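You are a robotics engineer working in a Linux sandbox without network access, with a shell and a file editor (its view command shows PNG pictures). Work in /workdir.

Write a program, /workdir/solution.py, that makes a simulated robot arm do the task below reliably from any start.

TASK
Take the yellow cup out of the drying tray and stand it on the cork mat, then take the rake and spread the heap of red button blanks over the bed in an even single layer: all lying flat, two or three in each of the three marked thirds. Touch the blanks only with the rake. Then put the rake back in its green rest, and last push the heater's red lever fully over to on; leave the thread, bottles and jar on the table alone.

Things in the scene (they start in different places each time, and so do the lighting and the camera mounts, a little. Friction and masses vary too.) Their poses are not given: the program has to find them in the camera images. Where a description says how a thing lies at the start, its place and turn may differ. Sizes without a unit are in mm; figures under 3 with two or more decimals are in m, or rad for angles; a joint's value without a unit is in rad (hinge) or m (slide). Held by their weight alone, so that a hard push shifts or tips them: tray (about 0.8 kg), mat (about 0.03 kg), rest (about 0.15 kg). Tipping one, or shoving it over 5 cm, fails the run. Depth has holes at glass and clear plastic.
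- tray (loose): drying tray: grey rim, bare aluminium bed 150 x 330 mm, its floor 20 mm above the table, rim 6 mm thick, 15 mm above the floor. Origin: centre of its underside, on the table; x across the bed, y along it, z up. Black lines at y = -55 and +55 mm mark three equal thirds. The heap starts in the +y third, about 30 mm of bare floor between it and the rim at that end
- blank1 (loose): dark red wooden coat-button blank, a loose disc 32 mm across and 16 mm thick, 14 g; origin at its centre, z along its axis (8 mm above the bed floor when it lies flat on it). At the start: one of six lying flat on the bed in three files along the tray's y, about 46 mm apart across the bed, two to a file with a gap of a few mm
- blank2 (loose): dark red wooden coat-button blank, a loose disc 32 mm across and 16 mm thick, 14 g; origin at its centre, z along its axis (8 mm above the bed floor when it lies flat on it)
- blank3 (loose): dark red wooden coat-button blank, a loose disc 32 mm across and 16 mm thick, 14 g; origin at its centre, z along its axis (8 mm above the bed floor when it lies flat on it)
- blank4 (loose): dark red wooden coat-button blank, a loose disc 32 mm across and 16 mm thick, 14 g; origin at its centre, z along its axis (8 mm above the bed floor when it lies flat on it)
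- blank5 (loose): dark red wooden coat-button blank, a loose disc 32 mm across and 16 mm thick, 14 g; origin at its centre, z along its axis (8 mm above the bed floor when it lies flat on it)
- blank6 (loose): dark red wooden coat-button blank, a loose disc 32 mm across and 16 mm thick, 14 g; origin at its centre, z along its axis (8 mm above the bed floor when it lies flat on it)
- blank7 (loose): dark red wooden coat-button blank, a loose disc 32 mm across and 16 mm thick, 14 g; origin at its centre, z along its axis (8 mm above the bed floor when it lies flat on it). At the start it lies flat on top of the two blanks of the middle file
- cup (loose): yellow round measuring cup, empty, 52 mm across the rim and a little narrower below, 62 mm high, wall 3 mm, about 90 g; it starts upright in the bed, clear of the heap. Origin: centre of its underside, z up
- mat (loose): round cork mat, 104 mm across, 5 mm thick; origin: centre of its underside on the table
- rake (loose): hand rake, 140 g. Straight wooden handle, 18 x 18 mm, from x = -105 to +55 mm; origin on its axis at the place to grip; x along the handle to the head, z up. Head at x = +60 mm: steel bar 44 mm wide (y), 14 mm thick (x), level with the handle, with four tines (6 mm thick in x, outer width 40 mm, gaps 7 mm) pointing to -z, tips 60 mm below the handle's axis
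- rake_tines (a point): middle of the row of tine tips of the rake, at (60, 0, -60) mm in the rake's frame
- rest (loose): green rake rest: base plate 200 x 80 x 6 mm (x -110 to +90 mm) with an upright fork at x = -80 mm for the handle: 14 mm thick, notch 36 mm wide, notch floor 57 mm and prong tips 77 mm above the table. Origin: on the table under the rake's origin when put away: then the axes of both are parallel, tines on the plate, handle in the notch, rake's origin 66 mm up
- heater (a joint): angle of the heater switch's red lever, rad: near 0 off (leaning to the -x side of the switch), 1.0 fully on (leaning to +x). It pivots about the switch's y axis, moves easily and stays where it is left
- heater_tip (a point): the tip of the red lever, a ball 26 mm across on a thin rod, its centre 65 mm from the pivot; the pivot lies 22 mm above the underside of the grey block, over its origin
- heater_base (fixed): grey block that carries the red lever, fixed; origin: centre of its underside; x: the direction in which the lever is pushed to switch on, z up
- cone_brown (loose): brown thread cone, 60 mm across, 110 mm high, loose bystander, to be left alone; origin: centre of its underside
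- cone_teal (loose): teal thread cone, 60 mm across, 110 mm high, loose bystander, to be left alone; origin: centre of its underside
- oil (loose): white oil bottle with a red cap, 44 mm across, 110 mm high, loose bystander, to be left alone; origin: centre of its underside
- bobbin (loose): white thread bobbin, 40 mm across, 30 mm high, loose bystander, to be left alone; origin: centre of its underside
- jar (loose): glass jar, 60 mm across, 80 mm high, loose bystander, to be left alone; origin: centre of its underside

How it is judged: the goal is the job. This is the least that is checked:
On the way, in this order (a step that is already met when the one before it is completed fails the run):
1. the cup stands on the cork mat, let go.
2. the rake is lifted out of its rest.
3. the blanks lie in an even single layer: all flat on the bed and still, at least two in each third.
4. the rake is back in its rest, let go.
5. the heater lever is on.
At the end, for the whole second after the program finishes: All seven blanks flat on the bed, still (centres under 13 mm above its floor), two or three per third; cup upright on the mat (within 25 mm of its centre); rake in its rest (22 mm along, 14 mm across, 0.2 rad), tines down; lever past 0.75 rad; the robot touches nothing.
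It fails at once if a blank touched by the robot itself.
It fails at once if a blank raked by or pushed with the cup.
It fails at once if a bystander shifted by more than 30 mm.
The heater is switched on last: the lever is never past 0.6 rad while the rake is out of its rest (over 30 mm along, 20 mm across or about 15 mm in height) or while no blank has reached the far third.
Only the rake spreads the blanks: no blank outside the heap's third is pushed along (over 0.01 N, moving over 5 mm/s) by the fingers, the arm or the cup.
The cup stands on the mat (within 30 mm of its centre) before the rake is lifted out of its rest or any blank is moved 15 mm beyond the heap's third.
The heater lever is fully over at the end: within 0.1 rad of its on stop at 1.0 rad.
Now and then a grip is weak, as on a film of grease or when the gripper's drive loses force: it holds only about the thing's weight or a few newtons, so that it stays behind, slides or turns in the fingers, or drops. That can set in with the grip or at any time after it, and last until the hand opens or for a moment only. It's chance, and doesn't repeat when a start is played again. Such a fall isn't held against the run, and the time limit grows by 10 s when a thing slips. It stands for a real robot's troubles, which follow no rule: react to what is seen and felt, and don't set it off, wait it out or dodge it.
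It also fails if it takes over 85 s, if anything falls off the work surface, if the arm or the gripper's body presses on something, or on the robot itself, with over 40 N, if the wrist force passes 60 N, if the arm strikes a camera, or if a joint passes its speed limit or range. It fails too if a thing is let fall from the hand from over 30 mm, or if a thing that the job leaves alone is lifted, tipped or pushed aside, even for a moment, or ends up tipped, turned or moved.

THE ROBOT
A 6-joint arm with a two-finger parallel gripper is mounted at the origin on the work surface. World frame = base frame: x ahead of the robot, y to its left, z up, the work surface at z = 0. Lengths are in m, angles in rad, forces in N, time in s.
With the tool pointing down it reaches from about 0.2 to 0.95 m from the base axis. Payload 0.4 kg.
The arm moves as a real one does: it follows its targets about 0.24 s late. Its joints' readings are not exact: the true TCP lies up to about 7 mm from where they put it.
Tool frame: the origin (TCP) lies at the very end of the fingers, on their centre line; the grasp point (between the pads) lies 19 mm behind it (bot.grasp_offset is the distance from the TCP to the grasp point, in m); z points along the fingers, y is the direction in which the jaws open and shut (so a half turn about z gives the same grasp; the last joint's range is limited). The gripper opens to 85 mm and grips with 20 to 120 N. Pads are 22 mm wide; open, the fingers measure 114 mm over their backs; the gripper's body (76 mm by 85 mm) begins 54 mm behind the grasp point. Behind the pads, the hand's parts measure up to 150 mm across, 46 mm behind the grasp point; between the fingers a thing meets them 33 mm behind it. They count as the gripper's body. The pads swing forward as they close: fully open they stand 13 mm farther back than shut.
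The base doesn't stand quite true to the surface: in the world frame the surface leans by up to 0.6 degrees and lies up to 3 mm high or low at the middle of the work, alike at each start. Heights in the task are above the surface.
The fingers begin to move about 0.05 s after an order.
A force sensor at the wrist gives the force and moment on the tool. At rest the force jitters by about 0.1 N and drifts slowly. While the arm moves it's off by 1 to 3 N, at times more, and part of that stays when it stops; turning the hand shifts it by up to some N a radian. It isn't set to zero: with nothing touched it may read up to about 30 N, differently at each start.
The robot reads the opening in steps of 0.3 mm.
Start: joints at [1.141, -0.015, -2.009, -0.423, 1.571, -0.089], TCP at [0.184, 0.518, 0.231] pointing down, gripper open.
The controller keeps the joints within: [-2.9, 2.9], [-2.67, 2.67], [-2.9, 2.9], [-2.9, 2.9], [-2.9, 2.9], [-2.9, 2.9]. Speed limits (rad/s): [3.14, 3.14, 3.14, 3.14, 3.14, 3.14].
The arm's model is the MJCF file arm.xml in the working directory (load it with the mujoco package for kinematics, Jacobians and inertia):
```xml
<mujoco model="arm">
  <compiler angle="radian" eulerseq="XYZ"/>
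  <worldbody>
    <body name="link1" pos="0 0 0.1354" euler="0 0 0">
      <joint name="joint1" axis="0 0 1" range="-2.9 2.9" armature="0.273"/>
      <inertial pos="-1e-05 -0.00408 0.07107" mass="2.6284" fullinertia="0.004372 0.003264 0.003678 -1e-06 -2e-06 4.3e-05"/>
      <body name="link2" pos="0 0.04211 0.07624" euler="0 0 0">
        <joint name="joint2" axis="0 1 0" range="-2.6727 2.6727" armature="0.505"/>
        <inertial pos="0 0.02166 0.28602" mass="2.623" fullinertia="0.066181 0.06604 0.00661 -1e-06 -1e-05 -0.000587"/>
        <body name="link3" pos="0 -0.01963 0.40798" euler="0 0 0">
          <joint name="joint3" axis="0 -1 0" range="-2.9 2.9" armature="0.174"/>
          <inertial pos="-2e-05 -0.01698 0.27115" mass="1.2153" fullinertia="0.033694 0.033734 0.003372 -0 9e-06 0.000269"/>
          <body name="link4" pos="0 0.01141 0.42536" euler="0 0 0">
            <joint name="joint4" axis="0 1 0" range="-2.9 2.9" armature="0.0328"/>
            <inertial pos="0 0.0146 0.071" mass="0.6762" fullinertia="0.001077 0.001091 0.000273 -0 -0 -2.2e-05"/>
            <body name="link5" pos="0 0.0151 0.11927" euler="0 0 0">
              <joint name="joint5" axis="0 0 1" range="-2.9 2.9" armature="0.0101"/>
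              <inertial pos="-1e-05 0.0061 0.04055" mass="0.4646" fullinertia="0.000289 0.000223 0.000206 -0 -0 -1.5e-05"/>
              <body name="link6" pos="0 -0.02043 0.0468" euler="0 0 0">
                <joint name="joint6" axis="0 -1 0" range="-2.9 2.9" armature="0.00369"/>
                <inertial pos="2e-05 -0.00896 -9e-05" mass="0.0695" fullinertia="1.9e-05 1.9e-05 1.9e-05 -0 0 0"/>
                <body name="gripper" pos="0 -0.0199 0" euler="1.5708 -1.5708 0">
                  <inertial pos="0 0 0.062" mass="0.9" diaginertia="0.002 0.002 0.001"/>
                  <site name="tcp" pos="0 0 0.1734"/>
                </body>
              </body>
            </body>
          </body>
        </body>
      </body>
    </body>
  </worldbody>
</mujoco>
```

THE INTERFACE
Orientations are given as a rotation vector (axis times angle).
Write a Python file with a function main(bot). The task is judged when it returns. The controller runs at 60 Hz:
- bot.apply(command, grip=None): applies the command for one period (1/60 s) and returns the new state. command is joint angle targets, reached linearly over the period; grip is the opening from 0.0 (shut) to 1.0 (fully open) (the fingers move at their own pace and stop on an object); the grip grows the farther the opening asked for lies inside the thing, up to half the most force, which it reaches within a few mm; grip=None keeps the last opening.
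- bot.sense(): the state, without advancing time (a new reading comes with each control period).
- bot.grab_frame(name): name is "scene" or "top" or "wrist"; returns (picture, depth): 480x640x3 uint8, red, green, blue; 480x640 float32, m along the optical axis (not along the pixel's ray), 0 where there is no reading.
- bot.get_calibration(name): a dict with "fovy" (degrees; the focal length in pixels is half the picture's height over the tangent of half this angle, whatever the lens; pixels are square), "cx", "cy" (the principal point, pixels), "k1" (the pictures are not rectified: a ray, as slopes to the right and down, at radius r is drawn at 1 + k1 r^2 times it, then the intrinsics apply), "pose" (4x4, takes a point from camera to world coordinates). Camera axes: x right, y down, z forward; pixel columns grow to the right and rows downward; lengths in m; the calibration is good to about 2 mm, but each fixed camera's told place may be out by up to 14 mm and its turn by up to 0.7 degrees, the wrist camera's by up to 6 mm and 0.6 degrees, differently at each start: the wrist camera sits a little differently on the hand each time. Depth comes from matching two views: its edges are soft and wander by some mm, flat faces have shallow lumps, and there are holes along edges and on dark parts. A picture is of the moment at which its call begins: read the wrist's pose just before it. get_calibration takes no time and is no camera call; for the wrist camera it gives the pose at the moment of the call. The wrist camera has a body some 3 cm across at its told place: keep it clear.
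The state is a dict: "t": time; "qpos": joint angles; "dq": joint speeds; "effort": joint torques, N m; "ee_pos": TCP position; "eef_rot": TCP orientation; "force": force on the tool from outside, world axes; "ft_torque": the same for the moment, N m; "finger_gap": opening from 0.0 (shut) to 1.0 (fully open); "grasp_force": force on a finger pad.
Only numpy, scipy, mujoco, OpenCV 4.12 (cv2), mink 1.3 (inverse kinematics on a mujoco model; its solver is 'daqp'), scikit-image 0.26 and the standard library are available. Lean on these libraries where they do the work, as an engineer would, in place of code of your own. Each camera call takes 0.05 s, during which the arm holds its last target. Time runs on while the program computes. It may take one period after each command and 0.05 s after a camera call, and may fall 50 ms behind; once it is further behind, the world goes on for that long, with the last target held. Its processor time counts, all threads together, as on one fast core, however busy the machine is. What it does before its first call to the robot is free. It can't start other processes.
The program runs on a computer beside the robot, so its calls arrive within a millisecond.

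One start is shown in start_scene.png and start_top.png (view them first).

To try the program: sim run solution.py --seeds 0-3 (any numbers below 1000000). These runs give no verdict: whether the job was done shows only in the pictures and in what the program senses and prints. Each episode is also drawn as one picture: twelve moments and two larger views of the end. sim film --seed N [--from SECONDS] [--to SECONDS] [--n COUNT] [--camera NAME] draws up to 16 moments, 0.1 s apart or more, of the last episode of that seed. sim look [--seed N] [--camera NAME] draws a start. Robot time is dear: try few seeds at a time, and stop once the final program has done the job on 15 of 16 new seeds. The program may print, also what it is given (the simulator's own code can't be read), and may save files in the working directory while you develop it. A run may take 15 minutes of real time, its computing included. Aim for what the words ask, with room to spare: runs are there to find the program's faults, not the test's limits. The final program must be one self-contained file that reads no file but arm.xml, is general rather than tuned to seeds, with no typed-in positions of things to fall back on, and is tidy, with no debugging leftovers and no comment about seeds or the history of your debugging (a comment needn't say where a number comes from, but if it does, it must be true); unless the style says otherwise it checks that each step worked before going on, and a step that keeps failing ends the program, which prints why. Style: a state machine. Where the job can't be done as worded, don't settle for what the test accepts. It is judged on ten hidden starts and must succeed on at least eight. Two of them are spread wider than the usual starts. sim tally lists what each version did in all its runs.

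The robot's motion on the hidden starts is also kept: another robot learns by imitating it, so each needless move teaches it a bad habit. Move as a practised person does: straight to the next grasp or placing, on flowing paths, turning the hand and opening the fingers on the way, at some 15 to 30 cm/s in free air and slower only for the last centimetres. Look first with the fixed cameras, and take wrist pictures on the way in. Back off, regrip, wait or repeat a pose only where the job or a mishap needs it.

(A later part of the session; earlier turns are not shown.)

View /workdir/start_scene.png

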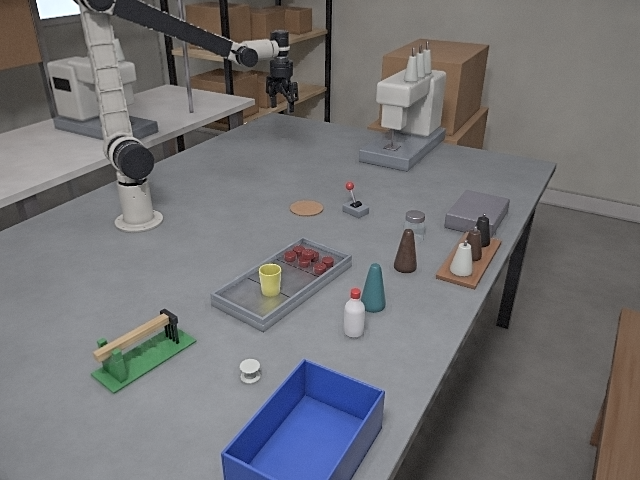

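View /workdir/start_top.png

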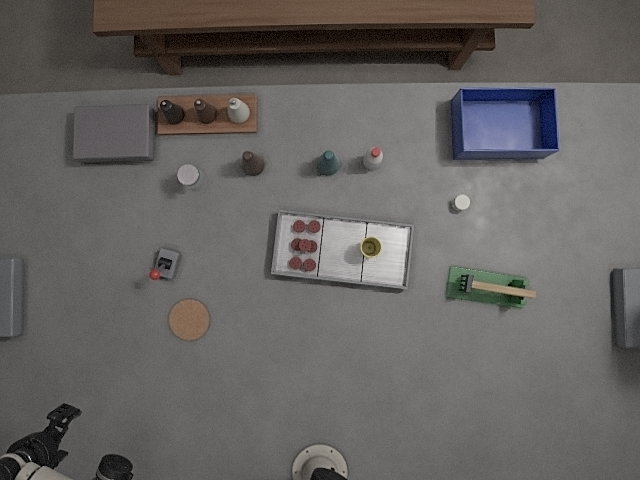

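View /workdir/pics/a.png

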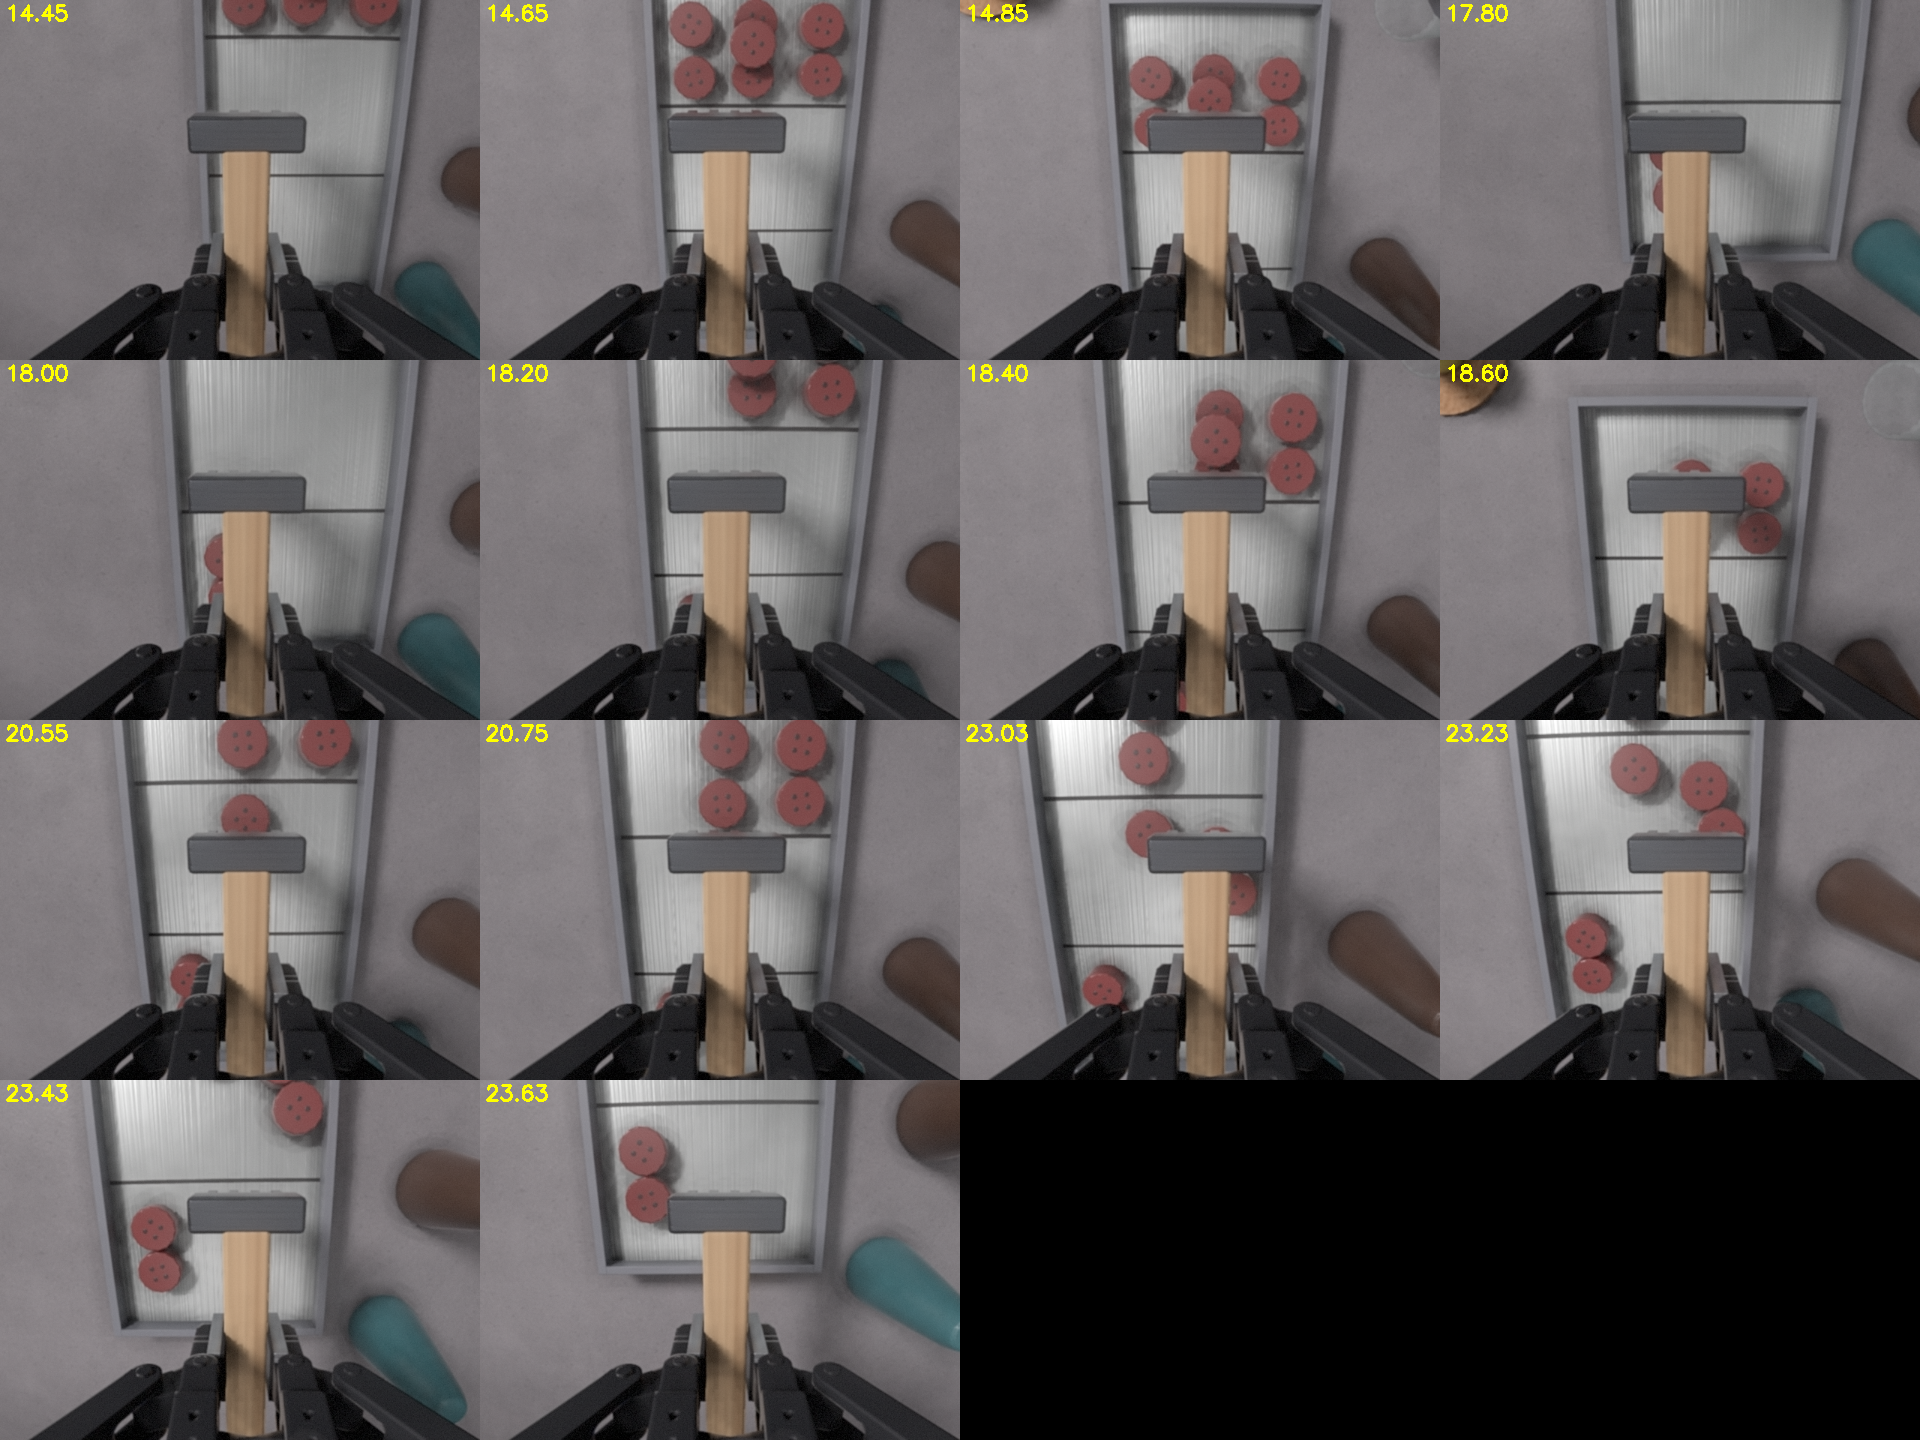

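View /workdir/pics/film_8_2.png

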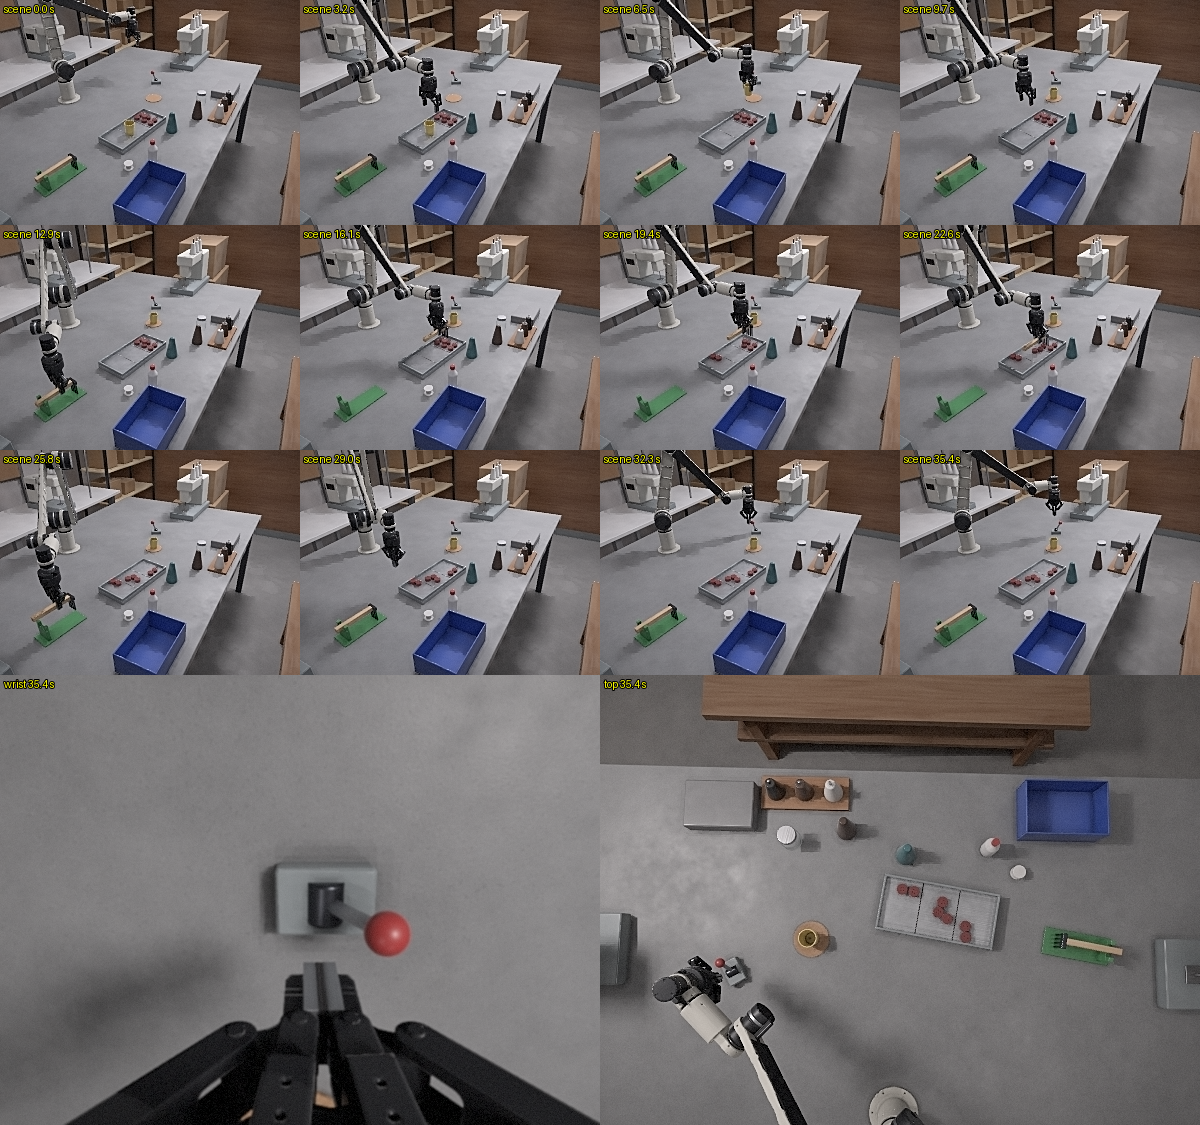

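```bash
cd /workdir; sim tally; cat > dev/t2.py <<'E'
from off import *
for f in ('r24934','r24946'):
    log,fr=load(f)
    t=np.array([l[0]['t'] for l in log]);F=np.array([l[0]['force'] for l in log]);T=np.array([l[0]['ft_torque'] for l in log]);P=np.array([l[0]['ee_pos'] for l in log]);gf=np.array([l[0]['grasp_force'] for l in log])
    V=np.gradient(P,t,axis=0)
    k=(t>10)&(P[:,1]>-.28)&(P[:,1]<-.1)
    for nm,m in(('with',k&(gf>30)),('without',k&(gf<1))): print(nm,F[m].mean(0),T[m].mean(0))
    p=pic(*[fr[1][i] for i in (0,2,3,4)]);S.calibrate_on_fingers(p,hand(fr[1][1]),.085);corr=p.camera.correction
    bed=S.Bed(*S.locate_tray(pic(*[fr[0][i] for i in (0,2,3,4)])));ref=None
    for n,s,c,im,d in fr[2:]:
        if n!='wrist' or not(s['t']<3 or 14<s['t']<25):continue
        p=pic(n,c,im,d,corr);p.hide_hand(hand(s));ok=bed.align(p)
        if ref is None: ref=S.Bed(bed.centre,bed.yaw)
        fl=p.between(.017,.023)&(np.abs(ref.to_tray(p.xyz))<[.065,.15]).all(-1)
        dark=fl&(p.value<.5*np.median(p.value[fl]))&~p.red;y=ref.to_tray(p.xyz[dark])[:,1]
        print('%.2f'%s['t'],ok,ref.to_tray(bed.centre)*1e3,round(bed.yaw-ref.yaw,4),round(bed.floor,4),'v',V[np.searchsorted(t,s['t'])].round(2),[(int((abs(y-L)<.012).sum()),round(float(np.median(y[abs(y-L)<.012])-L)*1e3,1)) for L in(-.055,.055) if (abs(y-L)<.012).sum()>10])
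E
python3 dev/t2.py
```

```text
version 1, dev/probe.py: 2 runs, on seeds 0-1; peak wrist force 0 N, highest fall 0 mm, largest shift of a thing to be left alone 0 mm
version 2, dev/tour.py: 2 runs, on seeds 0-1; peak wrist force 2 N, highest fall 0 mm, largest shift of a thing to be left alone 0 mm
version 3, dev/rec.py: 1 runs, on seeds 1; peak wrist force 2 N, highest fall 0 mm, largest shift of a thing to be left alone 0 mm
version 4, dev/rec.py: 3 runs, on seeds 1-2; peak wrist force 33 N, highest fall 3 mm, largest shift of a thing to be left alone 0 mm
The program as it stands hasn't run.
with [ 1.704  -6.7523 -5.179 ] [-0.1017 -0.012  -0.0355]
without [ 1.1603 -6.8613 -3.0383] [-0.091  -0.0015 -0.0348]
2.17 True [0. 0.] 0.0 0.0269 v [ 0.2  -0.19 -0.05] [(36, 2.1), (60, 2.2)]
2.63 True [0.2597 1.0942] -0.0084 0.0274 v [ 0.17 -0.16 -0.02] [(74, 0.9), (203, 1.3)]
14.05 True [-1.361   1.7921] -0.0063 0.0273 v [0.07 0.27 0.  ] [(64, 0.9)]
14.25 True [-1.1066  2.1894] -0.0054 0.0272 v [ 0.06  0.23 -0.  ] []
14.45 True [-0.7233  2.1871] -0.0058 0.0272 v [ 0.07  0.25 -0.  ] [(43, 0.5), (221, 1.4)]
14.65 True [-0.1344  2.7983] -0.005 0.0271 v [ 0.05  0.26 -0.  ] [(124, 1.5)]
14.85 True [ 0.298  -0.9239] -0.0015 0.027 v [ 0.03  0.12 -0.06] [(12, 1.3), (41, 1.5)]
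17.80 True [-1.2446  1.4967] -0.0005 0.0273 v [-0.    0.13  0.06] [(76, 0.5)]
18.00 True [-0.7615  1.4954] -0.0027 0.0272 v [-0.    0.21  0.02] [(42, 1.0)]
18.20 True [-0.2609  0.7688] -0.0021 0.0271 v [-0.    0.27  0.  ] [(52, 1.0), (106, 0.8)]
18.40 True [  0.2115 -19.6282] -0.0018 0.027 v [-0.    0.26  0.  ] [(37, 1.0), (58, 1.2)]
18.60 True [0.398  0.8049] -0.0013 0.0269 v [-0.    0.11 -0.01] [(91, 1.1)]
20.55 True [0.0555 2.3162] -0.0064 0.0272 v [-0.02  0.13  0.05] [(49, 0.6), (168, 1.2)]
20.75 True [0.1445 2.3158] -0.0038 0.0271 v [-0.03  0.19  0.01] [(43, 1.0), (122, 2.0)]
23.03 True [0.4046 2.3161] 0.001 0.0274 v [ 0.01 -0.15  0.06] [(39, 1.1), (148, 0.5)]
23.23 True [0.1193 2.3164] -0.0012 0.0275 v [-0.01 -0.22  0.  ] [(64, 0.6), (83, 0.5)]
23.43 True [-0.3598  1.8907] -0.0066 0.0277 v [-0.   -0.24  0.  ] [(101, 0.2)]
23.63 True [-1.5251  1.2453] 0.0021 0.0277 v [-0.01 -0.25  0.  ] [(24, 0.4)]
with [ -0.293   -2.7696 -11.8776] [ 0.0362  0.1521 -0.0412]
without [  0.1913  -3.2365 -10.3257] [ 0.0446  0.1523 -0.0414]
2.83 True [0. 0.] 0.0 0.0256 v [ 0.14 -0.24 -0.04] [(15, -0.5), (144, -0.5)]
14.38 True [-0.2019 -0.3238] -0.0004 0.0264 v [0.06 0.27 0.  ] [(43, 0.2)]
14.58 True [0.3003 1.0773] -0.0018 0.0263 v [0.04 0.22 0.  ] [(113, 0.5)]
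14.78 True [0.3439 1.0771] -0.0033 0.0261 v [ 0.06  0.27 -0.  ] [(19, 0.6), (279, 1.8)]
14.98 True [ 0.238  -1.0506] -0.0049 0.026 v [ 0.06  0.27 -0.  ] [(179, 1.1)]
15.18 True [0.3853 0.1442] 0.0006 0.0259 v [ 0.03  0.11 -0.06] [(44, 0.7)]
18.12 True [0.0128 0.4253] -0.0025 0.026 v [0.04 0.13 0.06] [(216, -0.0)]
18.32 True [0.0422 0.4251] -0.0057 0.026 v [0.07 0.19 0.01] [(39, 0.4)]
18.52 True [0.1342 0.3539] -0.0017 0.0259 v [0.09 0.25 0.02] [(223, 1.1)]
18.72 True [-0.1271  0.3549] -0.0038 0.0259 v [0.09 0.25 0.  ] [(15, 0.9), (48, 1.2)]
18.92 True [ 0.2794 -0.1515] 0.0012 0.0258 v [ 0.03  0.1  -0.  ] [(104, 0.4)]
20.80 True [0.138  2.1085] -0.0017 0.026 v [0.07 0.12 0.05] [(76, 0.4), (353, 0.7)]
21.00 True [ 0.3323 30.8405] -0.002 0.0261 v [0.11 0.18 0.01] [(311, 2.4)]
21.20 True [ 0.408  -0.4574] -0.001 0.026 v [0.11 0.23 0.  ] [(71, 1.4)]
23.57 True [-0.0755  0.5162] -0.0023 0.0261 v [-0.03 -0.15  0.05] [(65, -1.2), (306, -0.6)]
23.77 True [0.3623 0.514 ] -0.0052 0.0262 v [-0.02 -0.2   0.03] [(35, -1.2)]
23.97 True [0.2901 0.2696] -0.0038 0.0264 v [-0.04 -0.25  0.  ] [(77, -1.8)]
24.17 True [ 0.4176 -0.1634] -0.002 0.0266 v [-0.03 -0.15 -0.  ] []
```

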